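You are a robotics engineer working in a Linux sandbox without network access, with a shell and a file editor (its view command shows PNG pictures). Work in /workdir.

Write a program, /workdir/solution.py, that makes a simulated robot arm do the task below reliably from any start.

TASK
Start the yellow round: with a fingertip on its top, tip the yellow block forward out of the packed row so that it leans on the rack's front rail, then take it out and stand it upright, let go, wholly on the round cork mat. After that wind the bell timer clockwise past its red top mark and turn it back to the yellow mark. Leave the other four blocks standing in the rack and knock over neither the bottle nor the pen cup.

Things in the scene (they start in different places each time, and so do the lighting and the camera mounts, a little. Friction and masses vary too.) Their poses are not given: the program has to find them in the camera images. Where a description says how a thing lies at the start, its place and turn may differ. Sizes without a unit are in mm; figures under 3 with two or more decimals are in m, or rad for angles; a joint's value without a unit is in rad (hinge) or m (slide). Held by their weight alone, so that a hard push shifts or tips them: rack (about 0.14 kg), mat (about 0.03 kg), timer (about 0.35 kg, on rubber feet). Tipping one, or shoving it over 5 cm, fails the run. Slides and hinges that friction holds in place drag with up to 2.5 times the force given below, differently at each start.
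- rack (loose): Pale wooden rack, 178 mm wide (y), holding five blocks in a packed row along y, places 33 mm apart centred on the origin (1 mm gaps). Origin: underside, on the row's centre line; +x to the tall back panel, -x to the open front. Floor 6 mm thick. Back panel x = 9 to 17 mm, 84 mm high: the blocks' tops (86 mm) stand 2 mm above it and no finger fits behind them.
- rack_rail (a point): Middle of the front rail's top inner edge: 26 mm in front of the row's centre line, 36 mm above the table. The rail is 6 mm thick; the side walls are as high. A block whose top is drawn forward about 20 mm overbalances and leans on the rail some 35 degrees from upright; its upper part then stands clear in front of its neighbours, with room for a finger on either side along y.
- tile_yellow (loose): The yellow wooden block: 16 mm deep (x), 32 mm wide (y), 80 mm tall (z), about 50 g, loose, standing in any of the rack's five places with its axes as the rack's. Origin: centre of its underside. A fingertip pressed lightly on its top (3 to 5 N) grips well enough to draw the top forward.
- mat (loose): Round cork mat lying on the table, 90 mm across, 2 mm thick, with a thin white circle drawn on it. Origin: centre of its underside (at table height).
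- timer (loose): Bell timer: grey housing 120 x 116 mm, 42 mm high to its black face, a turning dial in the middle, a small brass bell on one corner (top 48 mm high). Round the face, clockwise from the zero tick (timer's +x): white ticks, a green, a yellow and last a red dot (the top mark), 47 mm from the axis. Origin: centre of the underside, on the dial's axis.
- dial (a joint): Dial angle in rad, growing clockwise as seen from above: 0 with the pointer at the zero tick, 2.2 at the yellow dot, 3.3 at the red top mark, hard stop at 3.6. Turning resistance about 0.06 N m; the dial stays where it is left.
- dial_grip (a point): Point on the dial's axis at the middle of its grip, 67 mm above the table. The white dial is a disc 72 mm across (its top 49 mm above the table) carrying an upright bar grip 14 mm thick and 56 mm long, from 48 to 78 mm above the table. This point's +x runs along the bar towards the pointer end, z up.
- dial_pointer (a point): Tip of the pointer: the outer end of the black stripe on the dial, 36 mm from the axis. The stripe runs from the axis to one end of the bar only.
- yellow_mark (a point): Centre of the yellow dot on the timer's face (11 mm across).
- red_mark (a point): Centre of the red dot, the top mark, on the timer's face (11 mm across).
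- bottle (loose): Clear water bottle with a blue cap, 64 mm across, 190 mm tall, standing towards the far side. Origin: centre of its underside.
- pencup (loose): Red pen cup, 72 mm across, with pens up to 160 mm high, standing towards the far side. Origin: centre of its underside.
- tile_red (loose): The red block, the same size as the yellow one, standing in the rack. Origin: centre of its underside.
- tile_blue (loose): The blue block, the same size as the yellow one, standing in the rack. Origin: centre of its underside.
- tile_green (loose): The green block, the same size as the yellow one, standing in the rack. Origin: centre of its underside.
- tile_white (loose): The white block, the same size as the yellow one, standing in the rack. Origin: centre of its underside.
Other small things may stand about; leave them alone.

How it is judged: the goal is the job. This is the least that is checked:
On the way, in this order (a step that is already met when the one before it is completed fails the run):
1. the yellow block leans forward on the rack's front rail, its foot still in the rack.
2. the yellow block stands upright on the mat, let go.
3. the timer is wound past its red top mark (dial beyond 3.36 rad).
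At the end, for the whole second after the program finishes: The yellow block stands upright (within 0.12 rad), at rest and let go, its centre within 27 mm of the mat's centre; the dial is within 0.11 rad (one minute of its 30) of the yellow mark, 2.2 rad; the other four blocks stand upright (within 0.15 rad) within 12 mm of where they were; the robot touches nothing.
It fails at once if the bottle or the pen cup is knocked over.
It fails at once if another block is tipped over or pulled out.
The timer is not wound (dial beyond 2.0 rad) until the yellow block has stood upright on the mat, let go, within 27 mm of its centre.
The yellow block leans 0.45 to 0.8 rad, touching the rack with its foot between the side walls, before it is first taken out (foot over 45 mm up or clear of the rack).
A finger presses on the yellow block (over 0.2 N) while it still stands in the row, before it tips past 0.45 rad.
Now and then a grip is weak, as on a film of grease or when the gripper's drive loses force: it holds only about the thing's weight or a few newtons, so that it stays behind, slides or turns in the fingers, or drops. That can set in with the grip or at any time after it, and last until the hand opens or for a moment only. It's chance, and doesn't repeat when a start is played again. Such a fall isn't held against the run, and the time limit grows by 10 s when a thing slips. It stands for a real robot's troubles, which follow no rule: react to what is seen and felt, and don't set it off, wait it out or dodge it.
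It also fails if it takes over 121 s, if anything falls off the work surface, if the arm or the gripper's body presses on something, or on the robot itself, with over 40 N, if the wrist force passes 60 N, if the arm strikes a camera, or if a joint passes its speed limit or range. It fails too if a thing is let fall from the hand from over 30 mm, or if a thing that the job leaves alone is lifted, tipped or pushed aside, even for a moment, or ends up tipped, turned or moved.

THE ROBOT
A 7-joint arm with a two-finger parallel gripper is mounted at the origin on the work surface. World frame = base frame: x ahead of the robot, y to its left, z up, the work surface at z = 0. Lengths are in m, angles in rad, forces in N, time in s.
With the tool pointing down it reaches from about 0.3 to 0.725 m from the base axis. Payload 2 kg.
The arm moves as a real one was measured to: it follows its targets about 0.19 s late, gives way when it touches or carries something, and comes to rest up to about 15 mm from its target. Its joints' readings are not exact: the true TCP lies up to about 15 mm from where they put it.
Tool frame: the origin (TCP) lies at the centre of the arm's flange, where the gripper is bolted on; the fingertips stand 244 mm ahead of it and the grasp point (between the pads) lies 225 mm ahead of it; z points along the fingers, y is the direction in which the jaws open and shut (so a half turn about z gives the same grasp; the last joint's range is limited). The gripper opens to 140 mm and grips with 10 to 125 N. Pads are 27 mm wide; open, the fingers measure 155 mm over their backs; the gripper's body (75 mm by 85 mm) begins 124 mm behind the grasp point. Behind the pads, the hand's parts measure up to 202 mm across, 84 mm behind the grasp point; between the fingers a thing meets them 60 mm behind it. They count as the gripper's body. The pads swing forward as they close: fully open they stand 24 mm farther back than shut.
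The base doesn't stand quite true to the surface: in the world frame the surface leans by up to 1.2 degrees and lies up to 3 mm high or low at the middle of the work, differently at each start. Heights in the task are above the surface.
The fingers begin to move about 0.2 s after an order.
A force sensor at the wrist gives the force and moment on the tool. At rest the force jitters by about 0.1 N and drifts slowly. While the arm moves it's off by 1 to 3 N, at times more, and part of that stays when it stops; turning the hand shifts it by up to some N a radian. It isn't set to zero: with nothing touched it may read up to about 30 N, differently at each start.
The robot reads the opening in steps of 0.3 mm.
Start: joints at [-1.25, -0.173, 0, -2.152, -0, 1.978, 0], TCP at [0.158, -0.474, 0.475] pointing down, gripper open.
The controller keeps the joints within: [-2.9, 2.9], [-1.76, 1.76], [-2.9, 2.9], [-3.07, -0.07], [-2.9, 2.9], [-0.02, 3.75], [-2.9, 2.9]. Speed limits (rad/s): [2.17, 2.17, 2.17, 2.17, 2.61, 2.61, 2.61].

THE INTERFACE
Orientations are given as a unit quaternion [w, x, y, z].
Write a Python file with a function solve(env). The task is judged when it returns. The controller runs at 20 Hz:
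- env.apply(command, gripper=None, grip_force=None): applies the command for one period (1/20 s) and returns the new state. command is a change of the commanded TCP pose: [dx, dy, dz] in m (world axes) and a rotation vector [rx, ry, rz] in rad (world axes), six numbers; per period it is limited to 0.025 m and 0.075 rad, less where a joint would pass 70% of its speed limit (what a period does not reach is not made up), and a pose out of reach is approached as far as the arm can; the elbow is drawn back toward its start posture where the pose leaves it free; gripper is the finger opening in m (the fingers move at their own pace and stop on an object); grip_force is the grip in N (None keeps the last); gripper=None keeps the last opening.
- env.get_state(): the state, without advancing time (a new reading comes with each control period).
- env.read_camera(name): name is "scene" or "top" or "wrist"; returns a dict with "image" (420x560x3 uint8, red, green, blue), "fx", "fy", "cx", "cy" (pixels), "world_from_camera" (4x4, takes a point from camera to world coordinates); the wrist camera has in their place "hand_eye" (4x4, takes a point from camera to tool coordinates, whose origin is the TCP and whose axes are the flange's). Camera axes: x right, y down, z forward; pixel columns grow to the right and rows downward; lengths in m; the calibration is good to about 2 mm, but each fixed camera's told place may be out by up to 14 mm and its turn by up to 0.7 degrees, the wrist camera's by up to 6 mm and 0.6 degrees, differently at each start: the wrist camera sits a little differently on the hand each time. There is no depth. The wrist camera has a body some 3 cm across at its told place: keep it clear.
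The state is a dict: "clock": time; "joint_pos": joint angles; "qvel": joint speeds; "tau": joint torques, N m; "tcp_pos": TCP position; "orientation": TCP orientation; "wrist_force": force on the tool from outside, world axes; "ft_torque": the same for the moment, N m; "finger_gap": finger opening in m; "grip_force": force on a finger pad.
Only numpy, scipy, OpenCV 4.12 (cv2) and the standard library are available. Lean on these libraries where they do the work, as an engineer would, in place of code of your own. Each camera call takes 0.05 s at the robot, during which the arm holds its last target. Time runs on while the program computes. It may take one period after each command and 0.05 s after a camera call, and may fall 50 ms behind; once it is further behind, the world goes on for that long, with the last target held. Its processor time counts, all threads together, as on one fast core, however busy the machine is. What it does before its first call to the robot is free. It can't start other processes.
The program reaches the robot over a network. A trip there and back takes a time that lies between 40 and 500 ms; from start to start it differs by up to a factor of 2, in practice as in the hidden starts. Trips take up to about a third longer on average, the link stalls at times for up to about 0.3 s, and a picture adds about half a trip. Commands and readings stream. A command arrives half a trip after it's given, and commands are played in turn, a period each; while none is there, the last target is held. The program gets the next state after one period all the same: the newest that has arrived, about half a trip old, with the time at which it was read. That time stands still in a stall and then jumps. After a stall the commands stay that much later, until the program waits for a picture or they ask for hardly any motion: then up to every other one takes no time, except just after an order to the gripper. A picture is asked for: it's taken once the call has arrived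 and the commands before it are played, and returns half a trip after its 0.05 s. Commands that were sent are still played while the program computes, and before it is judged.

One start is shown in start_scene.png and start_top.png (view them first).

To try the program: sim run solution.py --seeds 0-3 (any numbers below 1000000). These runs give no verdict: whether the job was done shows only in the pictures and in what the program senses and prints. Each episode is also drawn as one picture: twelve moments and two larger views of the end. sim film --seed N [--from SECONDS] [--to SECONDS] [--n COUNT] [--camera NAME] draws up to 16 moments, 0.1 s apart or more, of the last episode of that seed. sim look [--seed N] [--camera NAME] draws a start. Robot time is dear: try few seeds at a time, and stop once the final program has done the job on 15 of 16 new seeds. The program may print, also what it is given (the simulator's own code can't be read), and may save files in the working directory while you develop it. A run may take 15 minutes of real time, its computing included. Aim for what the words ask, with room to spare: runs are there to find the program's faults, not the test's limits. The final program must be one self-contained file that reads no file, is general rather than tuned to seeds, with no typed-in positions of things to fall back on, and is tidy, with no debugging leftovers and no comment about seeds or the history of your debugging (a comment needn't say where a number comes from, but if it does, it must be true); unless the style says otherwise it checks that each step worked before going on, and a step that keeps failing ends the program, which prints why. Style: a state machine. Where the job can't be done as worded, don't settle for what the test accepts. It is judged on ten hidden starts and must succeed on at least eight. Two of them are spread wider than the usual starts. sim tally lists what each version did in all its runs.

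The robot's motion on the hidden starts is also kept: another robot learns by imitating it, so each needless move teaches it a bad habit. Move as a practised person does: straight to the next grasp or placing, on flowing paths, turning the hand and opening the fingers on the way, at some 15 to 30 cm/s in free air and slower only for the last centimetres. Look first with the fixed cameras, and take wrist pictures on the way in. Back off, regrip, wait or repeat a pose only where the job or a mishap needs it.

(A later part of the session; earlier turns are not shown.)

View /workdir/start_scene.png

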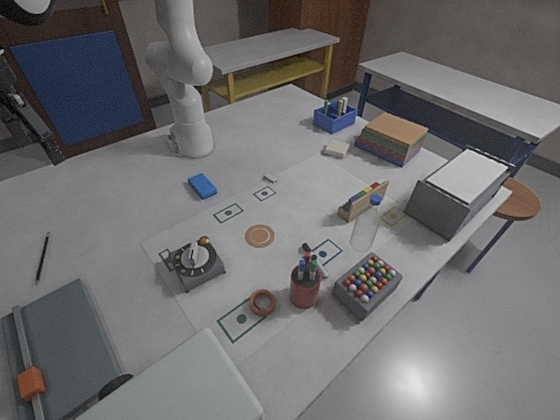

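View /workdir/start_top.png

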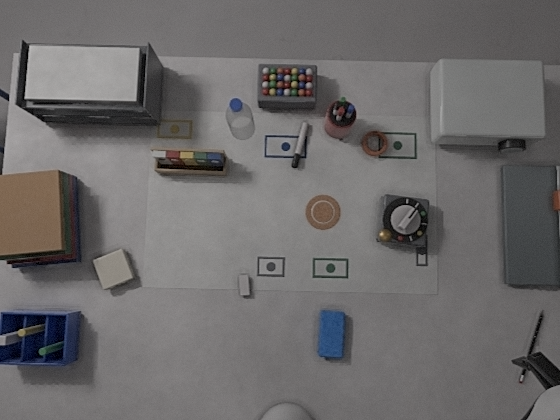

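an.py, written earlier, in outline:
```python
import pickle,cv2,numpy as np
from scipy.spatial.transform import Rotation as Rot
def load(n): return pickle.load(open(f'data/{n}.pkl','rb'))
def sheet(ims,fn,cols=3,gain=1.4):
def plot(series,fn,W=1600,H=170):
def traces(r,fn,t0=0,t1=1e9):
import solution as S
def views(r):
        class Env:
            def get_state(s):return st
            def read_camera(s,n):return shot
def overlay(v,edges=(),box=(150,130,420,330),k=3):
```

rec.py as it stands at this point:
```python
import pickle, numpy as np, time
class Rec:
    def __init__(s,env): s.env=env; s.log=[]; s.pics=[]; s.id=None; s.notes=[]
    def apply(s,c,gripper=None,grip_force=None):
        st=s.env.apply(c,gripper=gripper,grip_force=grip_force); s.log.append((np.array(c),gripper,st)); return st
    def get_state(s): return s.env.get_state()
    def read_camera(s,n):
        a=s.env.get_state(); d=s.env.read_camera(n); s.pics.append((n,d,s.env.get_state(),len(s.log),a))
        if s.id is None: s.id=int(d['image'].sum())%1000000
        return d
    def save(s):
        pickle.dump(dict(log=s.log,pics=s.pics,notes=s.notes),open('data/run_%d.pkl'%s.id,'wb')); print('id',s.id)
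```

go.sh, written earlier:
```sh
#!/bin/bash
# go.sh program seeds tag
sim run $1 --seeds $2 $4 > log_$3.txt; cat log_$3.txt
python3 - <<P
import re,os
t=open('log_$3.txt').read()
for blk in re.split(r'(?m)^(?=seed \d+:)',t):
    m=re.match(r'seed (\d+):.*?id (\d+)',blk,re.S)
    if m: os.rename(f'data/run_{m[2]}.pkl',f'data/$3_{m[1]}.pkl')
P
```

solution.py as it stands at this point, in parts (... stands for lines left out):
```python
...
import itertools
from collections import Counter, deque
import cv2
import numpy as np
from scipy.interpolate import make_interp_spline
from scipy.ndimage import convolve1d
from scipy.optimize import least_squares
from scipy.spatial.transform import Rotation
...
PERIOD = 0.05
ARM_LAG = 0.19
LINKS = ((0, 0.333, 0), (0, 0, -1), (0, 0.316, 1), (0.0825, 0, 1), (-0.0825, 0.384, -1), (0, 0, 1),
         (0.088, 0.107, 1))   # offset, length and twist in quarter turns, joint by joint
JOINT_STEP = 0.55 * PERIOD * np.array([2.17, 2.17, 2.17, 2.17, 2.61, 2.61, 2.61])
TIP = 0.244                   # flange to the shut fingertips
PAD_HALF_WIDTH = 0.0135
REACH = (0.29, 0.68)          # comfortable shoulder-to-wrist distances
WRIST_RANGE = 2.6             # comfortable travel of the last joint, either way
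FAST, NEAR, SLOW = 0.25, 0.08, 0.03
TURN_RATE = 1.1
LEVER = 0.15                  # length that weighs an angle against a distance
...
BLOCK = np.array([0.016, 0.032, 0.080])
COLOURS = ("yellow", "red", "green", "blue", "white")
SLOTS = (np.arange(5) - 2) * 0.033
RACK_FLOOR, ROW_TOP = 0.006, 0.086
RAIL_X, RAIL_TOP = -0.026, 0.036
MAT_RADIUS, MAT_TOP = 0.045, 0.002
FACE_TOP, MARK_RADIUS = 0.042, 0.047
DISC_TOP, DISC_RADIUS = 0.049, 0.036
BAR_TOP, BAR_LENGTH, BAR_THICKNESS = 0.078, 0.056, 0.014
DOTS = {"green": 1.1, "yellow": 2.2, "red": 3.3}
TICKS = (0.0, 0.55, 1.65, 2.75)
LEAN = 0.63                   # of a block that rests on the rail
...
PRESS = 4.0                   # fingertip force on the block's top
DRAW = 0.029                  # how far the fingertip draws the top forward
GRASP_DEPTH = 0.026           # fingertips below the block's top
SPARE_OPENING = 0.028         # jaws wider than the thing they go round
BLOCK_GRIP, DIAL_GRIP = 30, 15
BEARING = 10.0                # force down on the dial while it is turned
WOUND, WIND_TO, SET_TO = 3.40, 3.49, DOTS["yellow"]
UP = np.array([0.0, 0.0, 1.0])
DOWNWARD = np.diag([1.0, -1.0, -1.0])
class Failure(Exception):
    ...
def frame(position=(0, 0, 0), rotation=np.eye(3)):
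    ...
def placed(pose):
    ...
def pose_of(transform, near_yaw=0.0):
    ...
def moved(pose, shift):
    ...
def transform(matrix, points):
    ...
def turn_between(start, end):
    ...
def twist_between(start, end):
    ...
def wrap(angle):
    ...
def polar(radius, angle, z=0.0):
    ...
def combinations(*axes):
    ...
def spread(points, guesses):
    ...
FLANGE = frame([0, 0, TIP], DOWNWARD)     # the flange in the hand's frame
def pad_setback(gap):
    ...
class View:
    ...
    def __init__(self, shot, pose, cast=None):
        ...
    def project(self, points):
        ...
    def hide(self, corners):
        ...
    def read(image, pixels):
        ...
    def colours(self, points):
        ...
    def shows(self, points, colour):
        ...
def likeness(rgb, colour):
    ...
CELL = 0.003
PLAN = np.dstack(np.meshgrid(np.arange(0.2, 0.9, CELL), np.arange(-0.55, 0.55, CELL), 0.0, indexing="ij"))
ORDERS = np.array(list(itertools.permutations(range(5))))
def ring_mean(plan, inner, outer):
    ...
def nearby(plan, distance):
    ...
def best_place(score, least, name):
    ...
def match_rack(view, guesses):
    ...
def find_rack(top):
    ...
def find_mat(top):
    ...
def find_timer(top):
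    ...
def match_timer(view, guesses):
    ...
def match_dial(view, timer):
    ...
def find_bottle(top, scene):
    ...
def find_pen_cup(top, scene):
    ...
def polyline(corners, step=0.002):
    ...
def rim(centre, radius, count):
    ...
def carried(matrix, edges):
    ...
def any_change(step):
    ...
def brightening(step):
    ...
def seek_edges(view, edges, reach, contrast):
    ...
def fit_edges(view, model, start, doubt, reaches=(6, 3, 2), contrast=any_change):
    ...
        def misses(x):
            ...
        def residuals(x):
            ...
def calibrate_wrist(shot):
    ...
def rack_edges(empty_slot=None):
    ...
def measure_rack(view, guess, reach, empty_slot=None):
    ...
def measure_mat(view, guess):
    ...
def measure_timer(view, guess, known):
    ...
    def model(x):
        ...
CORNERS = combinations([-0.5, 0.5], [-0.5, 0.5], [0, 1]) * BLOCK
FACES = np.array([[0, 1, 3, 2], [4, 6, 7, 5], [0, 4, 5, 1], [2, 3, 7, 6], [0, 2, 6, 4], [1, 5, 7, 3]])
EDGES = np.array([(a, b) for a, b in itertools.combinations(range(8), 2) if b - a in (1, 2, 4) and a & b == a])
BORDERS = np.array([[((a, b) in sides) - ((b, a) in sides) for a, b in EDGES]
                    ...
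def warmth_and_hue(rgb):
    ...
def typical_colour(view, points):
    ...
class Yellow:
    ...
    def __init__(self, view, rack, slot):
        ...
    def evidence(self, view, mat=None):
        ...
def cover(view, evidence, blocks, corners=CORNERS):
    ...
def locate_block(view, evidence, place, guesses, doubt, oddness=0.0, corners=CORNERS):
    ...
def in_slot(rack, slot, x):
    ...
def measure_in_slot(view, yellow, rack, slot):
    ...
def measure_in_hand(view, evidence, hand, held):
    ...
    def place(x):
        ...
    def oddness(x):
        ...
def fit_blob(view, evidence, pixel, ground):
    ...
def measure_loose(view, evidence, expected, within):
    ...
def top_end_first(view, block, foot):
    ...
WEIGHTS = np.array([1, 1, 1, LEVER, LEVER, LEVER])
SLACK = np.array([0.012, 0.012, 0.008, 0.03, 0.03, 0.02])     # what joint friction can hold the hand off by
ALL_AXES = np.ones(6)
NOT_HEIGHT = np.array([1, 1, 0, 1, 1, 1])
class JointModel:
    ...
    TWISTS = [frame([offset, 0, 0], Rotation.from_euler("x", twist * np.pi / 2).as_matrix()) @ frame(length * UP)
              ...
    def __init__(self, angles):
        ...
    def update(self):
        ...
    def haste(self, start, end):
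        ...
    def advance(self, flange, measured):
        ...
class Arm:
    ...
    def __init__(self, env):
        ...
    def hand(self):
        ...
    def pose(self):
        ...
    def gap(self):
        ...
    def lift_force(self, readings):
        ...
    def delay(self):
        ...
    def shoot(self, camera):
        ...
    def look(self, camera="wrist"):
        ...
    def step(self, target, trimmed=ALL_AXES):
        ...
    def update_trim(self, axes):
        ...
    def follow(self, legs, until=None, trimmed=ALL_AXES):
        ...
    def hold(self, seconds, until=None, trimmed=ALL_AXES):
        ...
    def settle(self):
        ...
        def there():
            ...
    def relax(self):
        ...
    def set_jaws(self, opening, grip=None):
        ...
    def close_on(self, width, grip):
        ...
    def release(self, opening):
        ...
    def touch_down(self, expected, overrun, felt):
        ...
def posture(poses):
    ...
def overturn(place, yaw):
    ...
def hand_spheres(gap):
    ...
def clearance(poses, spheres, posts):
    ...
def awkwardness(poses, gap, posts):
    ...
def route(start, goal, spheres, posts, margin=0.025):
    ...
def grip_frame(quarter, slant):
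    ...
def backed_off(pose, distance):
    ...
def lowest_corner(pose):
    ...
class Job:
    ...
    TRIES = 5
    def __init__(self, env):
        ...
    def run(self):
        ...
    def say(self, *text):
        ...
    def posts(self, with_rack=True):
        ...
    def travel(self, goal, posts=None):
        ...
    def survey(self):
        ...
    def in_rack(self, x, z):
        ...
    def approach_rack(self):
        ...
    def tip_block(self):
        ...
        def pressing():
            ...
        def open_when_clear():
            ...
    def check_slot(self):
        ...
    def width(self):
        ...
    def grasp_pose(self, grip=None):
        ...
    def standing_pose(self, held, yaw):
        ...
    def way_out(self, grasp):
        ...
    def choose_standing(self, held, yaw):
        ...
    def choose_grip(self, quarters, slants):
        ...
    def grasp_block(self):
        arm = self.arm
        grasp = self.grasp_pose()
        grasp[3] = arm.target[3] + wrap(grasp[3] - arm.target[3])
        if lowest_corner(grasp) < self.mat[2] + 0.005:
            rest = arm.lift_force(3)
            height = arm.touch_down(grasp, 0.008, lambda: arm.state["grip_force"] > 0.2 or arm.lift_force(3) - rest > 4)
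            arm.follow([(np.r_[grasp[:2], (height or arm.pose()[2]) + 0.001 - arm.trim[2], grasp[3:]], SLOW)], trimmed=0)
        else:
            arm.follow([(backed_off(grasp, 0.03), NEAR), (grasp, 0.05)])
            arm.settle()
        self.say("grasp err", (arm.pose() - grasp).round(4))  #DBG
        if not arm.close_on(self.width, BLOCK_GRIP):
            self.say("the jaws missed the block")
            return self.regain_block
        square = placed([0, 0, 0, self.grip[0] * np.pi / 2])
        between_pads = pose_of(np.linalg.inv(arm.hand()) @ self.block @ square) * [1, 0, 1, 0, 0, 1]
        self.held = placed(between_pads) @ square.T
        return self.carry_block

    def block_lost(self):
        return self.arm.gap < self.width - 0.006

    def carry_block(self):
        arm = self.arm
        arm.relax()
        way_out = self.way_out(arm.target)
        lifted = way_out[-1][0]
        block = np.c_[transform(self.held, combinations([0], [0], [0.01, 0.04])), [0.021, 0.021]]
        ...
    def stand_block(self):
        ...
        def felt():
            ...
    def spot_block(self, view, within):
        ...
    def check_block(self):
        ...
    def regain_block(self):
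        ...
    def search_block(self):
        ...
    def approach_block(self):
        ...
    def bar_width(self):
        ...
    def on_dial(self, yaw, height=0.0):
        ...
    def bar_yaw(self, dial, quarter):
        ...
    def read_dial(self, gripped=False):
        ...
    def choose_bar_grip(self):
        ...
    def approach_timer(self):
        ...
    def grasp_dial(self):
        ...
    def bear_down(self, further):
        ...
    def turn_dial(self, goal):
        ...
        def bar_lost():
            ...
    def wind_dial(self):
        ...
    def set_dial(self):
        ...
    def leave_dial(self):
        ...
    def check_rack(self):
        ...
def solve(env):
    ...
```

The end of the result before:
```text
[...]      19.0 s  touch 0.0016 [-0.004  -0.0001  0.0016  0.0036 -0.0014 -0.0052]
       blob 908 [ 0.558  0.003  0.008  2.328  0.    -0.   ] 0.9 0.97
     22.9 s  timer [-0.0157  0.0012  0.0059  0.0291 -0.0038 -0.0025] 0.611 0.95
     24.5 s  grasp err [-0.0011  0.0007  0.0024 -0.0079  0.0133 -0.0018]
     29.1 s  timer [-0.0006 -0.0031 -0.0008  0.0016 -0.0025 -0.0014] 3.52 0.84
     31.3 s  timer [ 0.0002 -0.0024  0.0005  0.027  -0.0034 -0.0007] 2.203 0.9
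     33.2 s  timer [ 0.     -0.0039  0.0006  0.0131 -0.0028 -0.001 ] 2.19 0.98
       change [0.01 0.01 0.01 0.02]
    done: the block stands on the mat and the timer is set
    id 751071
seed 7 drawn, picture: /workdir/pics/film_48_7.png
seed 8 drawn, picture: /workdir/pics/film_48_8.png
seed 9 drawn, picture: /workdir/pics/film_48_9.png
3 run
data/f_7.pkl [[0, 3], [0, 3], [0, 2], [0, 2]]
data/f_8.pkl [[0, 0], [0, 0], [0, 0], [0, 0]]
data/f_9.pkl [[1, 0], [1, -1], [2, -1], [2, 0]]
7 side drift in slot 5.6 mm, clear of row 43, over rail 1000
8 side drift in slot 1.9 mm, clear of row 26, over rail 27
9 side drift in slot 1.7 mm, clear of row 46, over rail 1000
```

```bash
cd /workdir; cat > t10.py <<'E'
from an import *
from scipy.optimize import least_squares
def prep(n):
    r=load(n);L=r['log'][:len(r['notes'])];s0=r['pics'][0][2];m=S.JointModel(s0['joint_pos'])
    T=S.frame(s0['tcp_pos'],Rot.from_quat(s0['orientation'],scalar_first=True).as_matrix());Q=[];J=[];C=[];M=[];ok=[]
    for c,_,s in L:
        T=S.frame(T[:3,3]+c[:3],Rot.from_rotvec(c[3:]).as_matrix()@T[:3,:3]);m.advance(T,s['joint_pos'])
        Q.append(m.angles);j=m.jacobian.copy();j[:3]+=np.cross(j[3:].T,T[:3,2]*.244).T;J.append(j);C.append(T@np.linalg.inv(S.FLANGE))
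        M.append(S.frame(s['tcp_pos'],Rot.from_quat(s['orientation'],scalar_first=True).as_matrix())@np.linalg.inv(S.FLANGE))
    D=r['notes'][-1][2];idx=np.maximum(np.arange(len(L))-D,0)
    for p in r['pics']: idx[p[3]:]=np.maximum(idx[p[3]:],p[3]-1)
    E=np.array([S.twist_between(C[i],M[k]) for k,i in enumerate(idx)])*S.WEIGHTS;Q=np.array(Q);dQ=np.diff(Q,axis=0,prepend=Q[:1])
    gf=np.array([l[2]['grip_force'] for l in L]);gap=np.array([l[2]['finger_gap'] for l in L]);F=np.array([l[2]['wrist_force'][2] for l in L])
    contact=((gf>.1)&(abs(gap-.032)>.003))|(F-np.median(F)>2.5);contact=np.convolve(contact,np.ones(9),'same')>0
    ok=~contact&(abs(dQ[idx]).max(1)<.02)
    return dQ,np.array(J)[idx]*S.WEIGHTS[:,None],E,idx,ok,np.array([l[2]['clock'] for l in L])
def pred(d,x):
    dQ,J,E,idx,ok,t=d;z=np.zeros(7);Z=np.zeros_like(dQ)
    for k in range(len(dQ)): z=np.minimum(np.maximum(z+dQ[k],-x[:7]),x[:7]);Z[k]=z
    return -np.einsum('kij,kj->ki',J,(Z+x[7:14]*dQ)[idx])
x0=np.r_[.005,.005,.005,.012,.02,.025,.02,np.zeros(7)];ser=[]
for n in('f_7','f_8','f_9','e_10','e_11','e_12','d_4','d_5'):
    d=prep(n);x=least_squares(lambda x:np.r_[(pred(d,x)-d[2])[d[4]].ravel()*1e3,(x-x0)/np.r_[[.002]*7,[.3]*7]],x0,x_scale=np.r_[[.005]*7,[1]*7],max_nfev=8,loss='soft_l1',diff_step=None).x
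    rms=lambda e:(np.sqrt((e[d[4]]**2).mean(0))*1e3).round(1)
    print(n,x[:7].round(3),x[7:].round(1),rms(d[2]),rms(pred(d,x)-d[2]))
    if n in('f_7','e_12'):
        for a in range(3): ser.append((n,d[5],np.clip(np.c_[d[2][:,a],pred(d,x)[:,a]]*1e3,-15,15)*d[4][:,None]))
plot(ser,'m1.png',H=200)
E
python3 t10.py
```

View /workdir/m1.png

```text
f_7 [0.005 0.002 0.005 0.005 0.015 0.015 0.015] [-0.6  0.9 -0.2  0.3 -0.4  0.7 -0.2] [4.9 3.4 2.7 1.3 2.1 1.4] [3.2 1.7 2.6 0.8 0.8 0.9]
f_8 [0.005 0.001 0.006 0.002 0.015 0.012 0.018] [ 0.1  1.1 -0.5  0.7  0.2  0.5  0.2] [4.4 1.9 3.4 1.  2.2 1.3] [2.4 1.4 1.8 0.6 0.9 1. ]
f_9 [0.001 0.001 0.    0.002 0.012 0.01  0.014] [0.1 1.8 0.7 1.6 0.8 1.1 0.5] [5.5 3.4 4.  1.3 2.3 2.2] [3.6 1.3 2.6 0.9 1.2 0.9]
e_10 [ 0.008 -0.     0.007  0.004  0.017  0.011  0.018] [-0.2  1.6 -0.1  1.1 -0.2  1.3 -0.1] [4.5 3.3 3.9 1.7 2.3 1.1] [2.8 1.8 2.4 0.8 1.  0.9]
e_11 [0.004 0.002 0.005 0.003 0.011 0.013 0.014] [-0.1  1.  -0.7  0.9 -0.2  0.6  0.2] [4.  2.7 3.5 0.9 2.2 1.3] [2.4 1.7 2.5 0.8 1.1 0.5]
e_12 [0.006 0.001 0.006 0.005 0.016 0.014 0.015] [-0.9  0.6 -0.6  0.2 -0.9  0.3 -0.6] [4.3 2.3 2.6 1.5 2.2 1.7] [3.  1.7 2.6 0.9 0.9 1.1]
d_4 [ 0.002 -0.001  0.001  0.004  0.014  0.012  0.016] [-0.1  1.1 -0.2  0.7 -0.5  1.1 -0.2] [4.6 2.  3.1 1.7 2.2 1.4] [2.8 1.2 2.6 1.  1.  0.7]
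d_5 [ 0.002 -0.001  0.001  0.001  0.013  0.01   0.017] [0.  1.4 0.4 1.3 0.1 1.2 0. ] [4.3 3.  3.4 1.2 2.2 1.4] [3.  1.5 2.  0.9 0.9 0.8]
```

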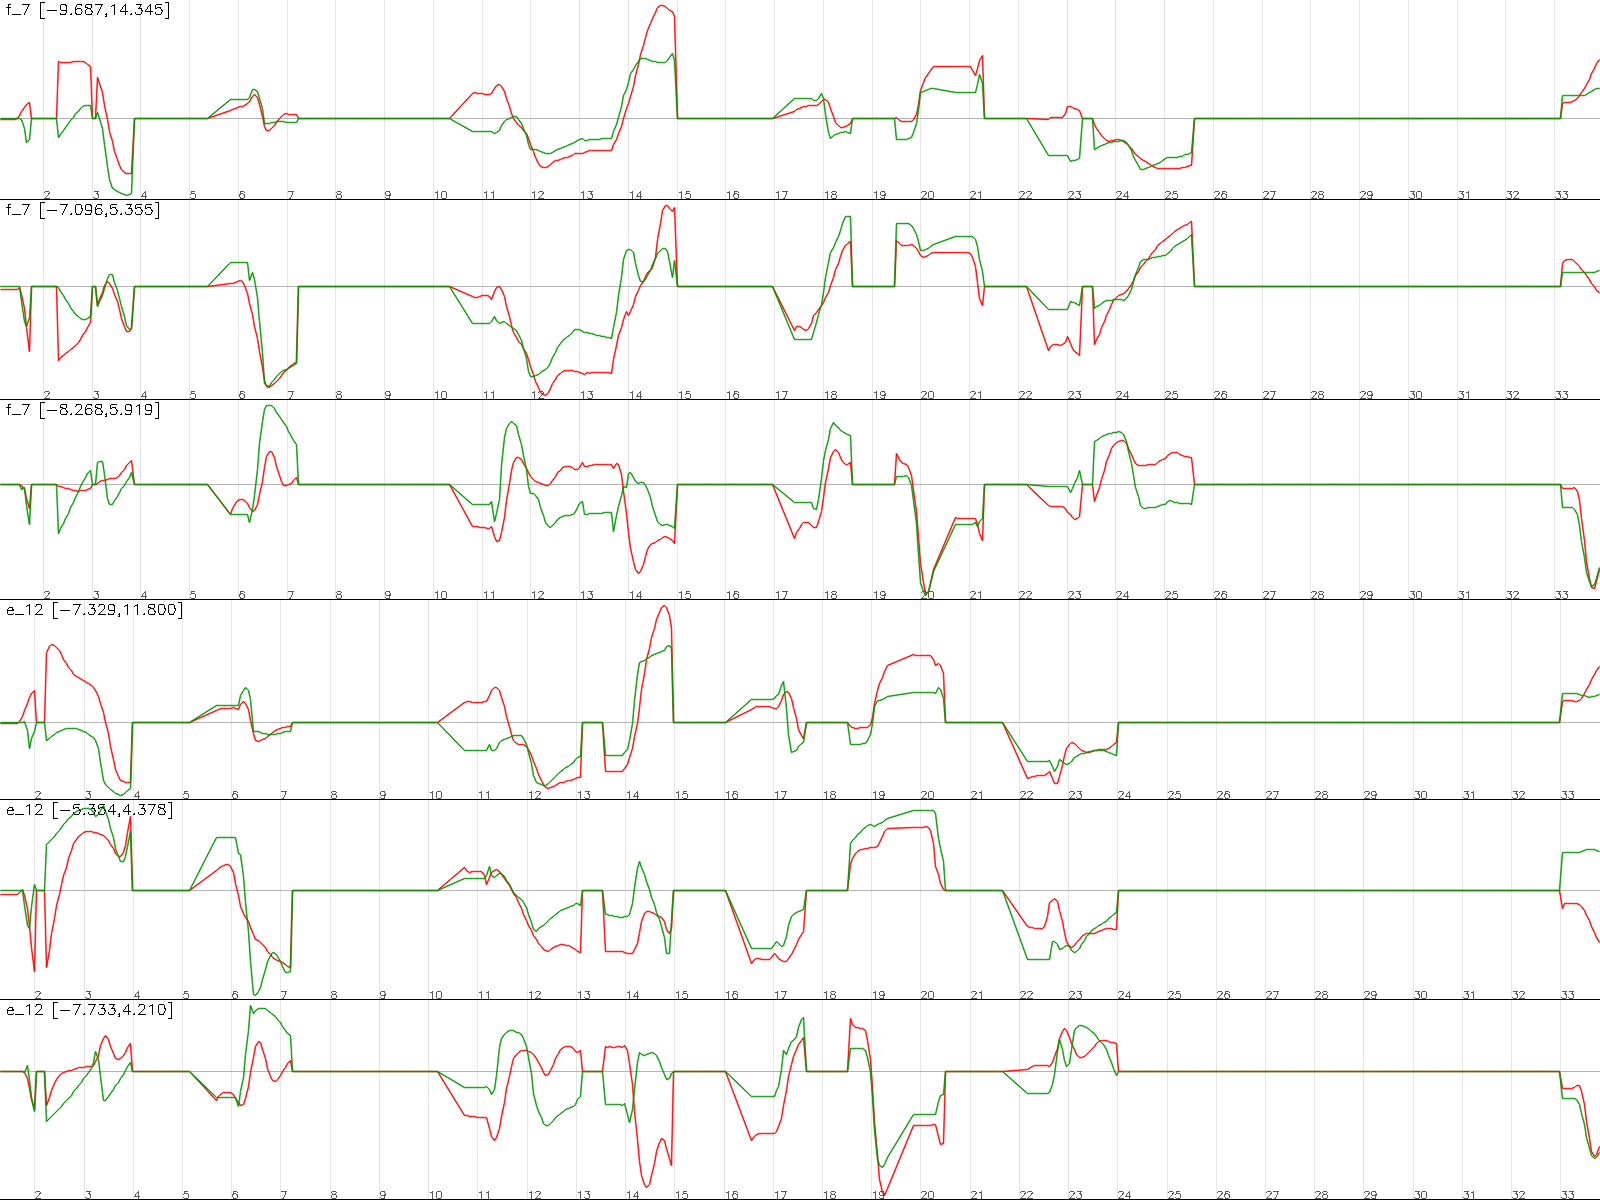

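```bash
cd /workdir; cat > fault.py <<'E'
import sys; sys.path.insert(0,'/workdir')
from rec import Rec
import numpy as np
np.set_printoptions(suppress=True,linewidth=200)
NS={}
exec(compile(open('/workdir/solution.py').read(),'solution.py','exec'),NS)
KIND=open('/workdir/kind.txt').read().split()
class Faulty(Rec):
    state=None;n=0;seen=None
    def apply(s,c,gripper=None,grip_force=None):
        s.n+=1;first=s.seen.count(s.state)==1
        if first and KIND[0]=='drop' and s.state==KIND[1] and int(KIND[2])<=s.n<int(KIND[3]): gripper=float(KIND[4])
        return Rec.apply(s,c,gripper,grip_force)
def solve(env):
    env=Faulty(env);env.seen=[]
    step=NS['Arm'].step;say=NS['Job'].say
    def logged(self,*a,**k):
        step(self,*a,**k); env.notes.append((self.target.copy(),self.trim.copy(),self.delay))
    def said(self,*t):
        say(self,*t)
        if len(t)==1 and hasattr(self,str(t[0])):
            env.state=t[0];env.n=0;env.seen.append(t[0])
            if KIND[0]=='turn' and t[0]=='carry_block' and env.seen.count(t[0])==1:
                P=NS['frame']([0,0,.013]);self.held=P@NS['placed']([0,0,0,0,0,float(KIND[1])])@np.linalg.inv(P)@self.held
    NS['Arm'].step=logged;NS['Job'].say=said
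    try: NS['solve'](env)
    finally: env.save()
E
echo drop carry_block 0 20 0.037 > kind.txt; ./go.sh fault.py 13 g1
echo drop carry_block 45 52 0.04 > kind.txt; ./go.sh fault.py 14 g2
echo turn -0.4 > kind.txt; ./go.sh fault.py 15 g3
echo drop wind_dial 15 50 0.06 > kind.txt; ./go.sh fault.py 16 g4
```

```text
seed 13: ran (40.46 s, 0.67 s of it while the program computed)
  peaks (forces smoothed over 0.04 s; joint_speed as a share of its limit): {'wrist_N': 16.86, 'joint_speed': 0.47}
  printed:
      0.0 s  survey
      1.1 s  approach_rack
      5.7 s  rack [ 0.5956  0.2171  0.0033 -0.1008  0.0018  0.0047] [ 0.002  -0.0176  0.0033  0.0192  0.0018  0.0047] 3 3 6.02 0.85
      5.7 s  tip_block
      7.7 s  touch 0.0003 [-0.0008 -0.0013  0.0003  0.0011 -0.0063 -0.0027]
     10.5 s  check_slot
     11.1 s  lean [-0.0066  0.0033  0.0051  0.0007 -0.0044  0.0022] 0.65 [ 0.0008  0.0332  0.0102  0.0002 -0.0001  0.6091] 0.93 [0.   0.35]
     11.1 s  grasp_block
     13.1 s  grasp err [-0.0032 -0.0009  0.0036  0.001   0.0016  0.004 ]
     13.7 s  carry_block
     15.2 s  the block slipped out of the hand
     15.2 s  regain_block
     16.1 s  check_slot
     16.6 s  lean [-0.0039  0.0077  0.002   0.0044  0.0001  0.0019] 0.69 [0.0005 0.0333 0.0102 0.002  0.     0.6037] 0.97 [0.   0.35]
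     16.6 s  grasp_block
     18.3 s  grasp err [-0.002   0.0012  0.0053 -0.0005 -0.002  -0.0011]
     19.0 s  carry_block
     21.3 s  stand_block
     21.9 s  mat [-0.0059  0.0032 -0.0016] 0.95
     21.9 s  held [ 0.021  0.    -0.052  0.     0.     0.35 ] [-0.005  0.     0.002 -0.     0.     0.004] 0.72 [ 0.43  0.09  0.09 -0.09  0.   -0.35]
     23.3 s  touch 0.0031 [-0.0053 -0.0003  0.0031  0.001  -0.004  -0.0241]
     24.6 s  check_block
       blob 769 [ 0.416  0.095 -0.001 -0.107 -0.001 -0.021] 0.78 1.02
     25.1 s  approach_timer
     28.0 s  timer [-0.0086  0.0016 -0.002   0.0421 -0.003  -0.0026] 0.443 0.99
     28.0 s  grasp_dial
     29.6 s  grasp err [-0.0008  0.0014  0.0049 -0.0027  0.0177  0.0084]
     30.7 s  wind_dial
     34.4 s  timer [-0.0002 -0.0045  0.0002 -0.0155 -0.0015 -0.0014] 3.488 0.87
     34.4 s  set_dial
     36.7 s  timer [ 0.0009 -0.0037  0.0008  0.0098 -0.0027 -0.0013] 2.213 0.91
     36.7 s  leave_dial
     38.7 s  timer [ 0.0002 -0.0051  0.0013  0.0011 -0.0015 -0.0014] 2.203 0.99
     38.7 s  check_rack
       change [0.01 0.01 0.   0.  ]
    done: the block stands on the mat and the timer is set
    id 623646
seed 13 drawn, picture: /workdir/pics/film_49_13.png
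1 run
seed 14: ran (48.63 s, 1.0 s of it while the program computed)
  peaks (forces smoothed over 0.04 s; joint_speed as a share of its limit): {'wrist_N': 15.24, 'joint_speed': 0.56}
  printed:
      0.0 s  survey
      0.8 s  approach_rack
      4.8 s  rack [ 0.5684  0.1942 -0.0032  0.1366 -0.0031  0.0015] [ 0.0195 -0.0206 -0.0032  0.0066 -0.0031  0.0015] 0 0 4.69 0.77
      4.8 s  tip_block
      6.6 s  touch 0.0047 [ 0.0012  0.0007  0.0047 -0.0045 -0.0033 -0.0086]
      9.2 s  check_slot
      9.6 s  lean [-0.0067  0.0023  0.0012  0.0245 -0.0009  0.0117] 0.74 [ 0.0006 -0.065   0.0107 -0.0065 -0.0014  0.6316] 0.85 [0.   0.45]
      9.6 s  grasp_block
     11.5 s  grasp err [-0.0041 -0.001   0.003   0.0046  0.0007  0.0028]
     12.1 s  carry_block
     14.7 s  stand_block
     15.2 s  mat [-0.0086 -0.0003  0.0042] 0.93
     15.2 s  held [ 0.028  0.    -0.051  0.     0.     0.444] [ 0.005  0.    -0.     0.    -0.     0.004] 0.61 [ 0.46 -0.12  0.09  0.15  0.   -0.44]
     15.9 s  touch 0.0163 [ 0.0083  0.0022  0.0163 -0.0073  0.0028  0.0019]
     17.1 s  check_block
       blob 782 [ 0.465 -0.125  0.022  2.749 -1.569  0.471] 0.42 0.96
     17.5 s  the block does not stand on the middle of the mat
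     17.5 s  approach_block
     19.9 s  grip [3. 1.] [ 0.47 -0.18  0.07  1.65  0.    0.57]
       blob 1593 [ 0.461 -0.119  0.014 -3.063 -1.566 -0.003] 0.85 0.98
     20.3 s  grasp_block
     22.5 s  grasp err [-0.0002  0.0075  0.0317  0.0142 -0.0105  0.0404]
     23.1 s  the jaws missed the block
     23.1 s  regain_block
     23.1 s  search_block
     24.7 s  check_block
       blob 1772 [ 0.464 -0.125  0.013 -1.262 -1.567 -1.824] 0.94 0.94
     25.1 s  the block does not stand on the middle of the mat
     25.1 s  approach_block
     26.6 s  grip [3. 1.] [ 0.47 -0.19  0.06  1.63 -0.    0.57]
       blob 1523 [ 0.461 -0.122  0.016 -3.    -1.566 -0.071] 0.69 0.96
     27.1 s  grasp_block
     29.2 s  grasp err [ 0.0003  0.0034  0.0401  0.0032 -0.0174  0.0256]
     29.8 s  the jaws missed the block
     29.8 s  regain_block
     29.8 s  search_block
     31.4 s  check_block
       blob 1741 [ 0.463 -0.126  0.014 -1.4   -1.568 -1.688] 0.91 0.96
     31.8 s  the block does not stand on the middle of the mat
     31.8 s  approach_block
     33.4 s  grip [3. 1.] [ 0.47 -0.19  0.06  1.62 -0.    0.57]
       blob 1535 [ 0.462 -0.121  0.016 -2.905 -1.568 -0.165] 0.72 0.99
     33.8 s  grasp_block
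     35.9 s  grasp err [ 0.0007  0.0028  0.0404  0.0041 -0.0172  0.0221]
     36.5 s  the jaws missed the block
     36.5 s  regain_block
     36.5 s  search_block
     38.1 s  check_block
       blob 1770 [ 0.463 -0.127  0.014 -1.401 -1.568 -1.686] 0.91 0.95
     38.5 s  the block does not stand on the middle of the mat
     38.5 s  approach_block
     40.0 s  grip [3. 1.] [ 0.47 -0.19  0.06  1.63 -0.    0.57]
       blob 1560 [ 0.461 -0.119  0.012 -2.924 -1.565 -0.146] 0.77 0.98
     40.5 s  grasp_block
     42.6 s  grasp err [ 0.0014  0.0013  0.0399  0.0032 -0.0164  0.0239]
     43.2 s  the jaws missed the block
     43.2 s  regain_block
     43.2 s  search_block
     44.8 s  check_block
       blob 1756 [ 0.464 -0.126  0.012 -1.302 -1.568 -1.787] 0.87 0.95
     45.2 s  the block does not stand on the middle of the mat
     45.2 s  approach_block
     46.7 s  grip [3. 1.] [ 0.47 -0.19  0.06  1.62 -0.    0.57]
       blob 1521 [ 0.461 -0.119  0.012 -2.871 -1.565 -0.198] 0.71 0.97
    stopped: grasp_block keeps failing
    id 90077
seed 14 drawn, picture: /workdir/pics/film_50_14.png
1 run
seed 15: ran (36.53 s, 0.53 s of it while the program computed)
  peaks (forces smoothed over 0.04 s; joint_speed as a share of its limit): {'wrist_N': 13.93, 'joint_speed': 0.54}
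  printed:
      0.0 s  survey
      1.0 s  approach_rack
      5.0 s  rack [ 0.5292  0.1796  0.0026 -0.1923 -0.0011  0.0142] [ 0.0161 -0.0141  0.0026 -0.0323 -0.0011  0.0142] 1 1 5.53 0.74
      5.0 s  tip_block
      7.2 s  touch -0.0005 [ 0.0003  0.0001 -0.0005 -0.0004 -0.0012 -0.0008]
      9.9 s  check_slot
     10.4 s  lean [-0.0072  0.0041  0.0035  0.0042  0.0039 -0.0022] 0.64 [ 0.0016 -0.0342  0.0105 -0.0014 -0.0002  0.6346] 0.88 [0.   0.45]
     10.4 s  grasp_block
     12.4 s  grasp err [-0.0038 -0.0008  0.0031  0.001   0.0018  0.0029]
     13.1 s  carry_block
     16.1 s  stand_block
     16.6 s  mat [-0.0029  0.0002 -0.0015] 0.89
     16.6 s  held [ 0.002  0.    -0.056  0.     0.     0.048] [ 0.015 -0.001  0.002 -0.    -0.     0.19 ] 0.68 [ 0.58  0.04  0.09 -0.19  0.   -0.05]
     16.6 s  the block has turned in the hand
     17.2 s  stand_block
     17.7 s  mat [-0.0019 -0.0029 -0.006 ] 0.96
     17.7 s  held [ 0.018 -0.001 -0.054 -0.    -0.     0.237] [ 0. -0.  0.  0.  0.  0.] 0.74 [ 0.57  0.04  0.09 -0.19  0.   -0.24]
     19.1 s  touch 0.0062 [-0.0035  0.0019  0.0062 -0.0019  0.0025 -0.025 ]
     20.3 s  check_block
       blob 880 [ 0.577  0.041 -0.004 -0.183  0.003 -0.002] 0.49 0.92
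     20.9 s  approach_timer
     23.1 s  timer [-0.0116  0.0023 -0.0051  0.0318  0.0016  0.0017] 0.347 0.99
     23.1 s  grasp_dial
     25.8 s  grasp err [-0.0017  0.0009  0.0016 -0.0001 -0.0011  0.002 ]
     26.8 s  wind_dial
     30.6 s  timer [-0.0014 -0.0031  0.0001 -0.0251 -0.0008  0.0001] 3.454 0.89
     30.6 s  set_dial
     32.8 s  timer [ 0.0005 -0.0028  0.0006 -0.0028 -0.0038  0.0034] 2.235 0.85
     32.8 s  leave_dial
     34.7 s  timer [ 0.0011 -0.0048  0.0018 -0.013  -0.0035  0.0037] 2.236 0.99
     34.7 s  check_rack
       change [0.01 0.   0.01 0.  ]
    done: the block stands on the mat and the timer is set
    id 68396
seed 15 drawn, picture: /workdir/pics/film_51_15.png
1 run
seed 16: ran (39.73 s, 0.58 s of it while the program computed)
  peaks (forces smoothed over 0.04 s; joint_speed as a share of its limit): {'wrist_N': 12.36, 'joint_speed': 0.52}
  printed:
      0.0 s  survey
      0.8 s  approach_rack
      4.7 s  rack [ 0.5183  0.1363  0.0005 -0.0615 -0.0017  0.0009] [ 0.022   0.0024  0.0005 -0.0115 -0.0017  0.0009] 3 3 5.81 0.81
      4.7 s  tip_block
      6.6 s  touch 0.0033 [ 0.004   0.0022  0.0033 -0.      0.0018 -0.0033]
      9.3 s  check_slot
      9.7 s  lean [-0.005   0.0032  0.0019  0.001  -0.0039  0.0068] 0.63 [0.0012 0.0325 0.0108 0.0005 0.0003 0.6223] 0.8 [0.   0.45]
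      9.7 s  grasp_block
     11.7 s  grasp err [-0.0038 -0.001   0.0024  0.0005  0.0011  0.0015]
     12.2 s  carry_block
     15.5 s  stand_block
     15.9 s  mat [-0.0066  0.006   0.0068] 0.88
     15.9 s  held [ 0.029  0.    -0.05   0.     0.     0.447] [0.001 0.001 0.001 0.    0.001 0.028] 0.79 [ 0.58 -0.15  0.09  1.54  0.   -0.45]
     17.5 s  touch 0.0006 [-0.0011 -0.0001  0.0006  0.0042  0.0006 -0.0025]
     18.7 s  check_block
       blob 950 [ 0.568 -0.14   0.003 -1.598  0.003  0.007] 0.85 0.98
     19.1 s  approach_timer
     21.0 s  timer [-0.0082  0.0036  0.0069  0.0201 -0.0047 -0.0019] 0.634 0.99
     21.0 s  grasp_dial
     22.4 s  grasp err [-0.0005  0.003   0.0042 -0.0081  0.0127  0.0116]
     23.4 s  wind_dial
     24.5 s  leave_dial
     26.3 s  timer [-0.0063 -0.003   0.001  -0.0572 -0.0035 -0.0004] 1.222 0.99
     26.3 s  approach_timer
     27.5 s  timer [ 0.0005  0.0004 -0.0005  0.0093 -0.0034 -0.0004] 1.224 0.99
     27.5 s  grasp_dial
     30.1 s  grasp err [-0.0018  0.0009  0.0011  0.0008 -0.0002  0.0003]
     31.1 s  wind_dial
     34.0 s  timer [-0.0008 -0.0013 -0.0003 -0.0185 -0.0042 -0.0015] 3.501 0.85
     34.0 s  set_dial
     36.1 s  timer [ 0.001  -0.      0.0002  0.0034 -0.0047  0.0011] 2.215 0.86
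     36.1 s  leave_dial
     38.0 s  timer [ 0.0012 -0.0012  0.0006 -0.006  -0.0039  0.002 ] 2.201 0.98
     38.0 s  check_rack
       change [0. 0. 0. 0.]
    done: the block stands on the mat and the timer is set
    id 174358
seed 16 drawn, picture: /workdir/pics/film_52_16.png
1 run
```

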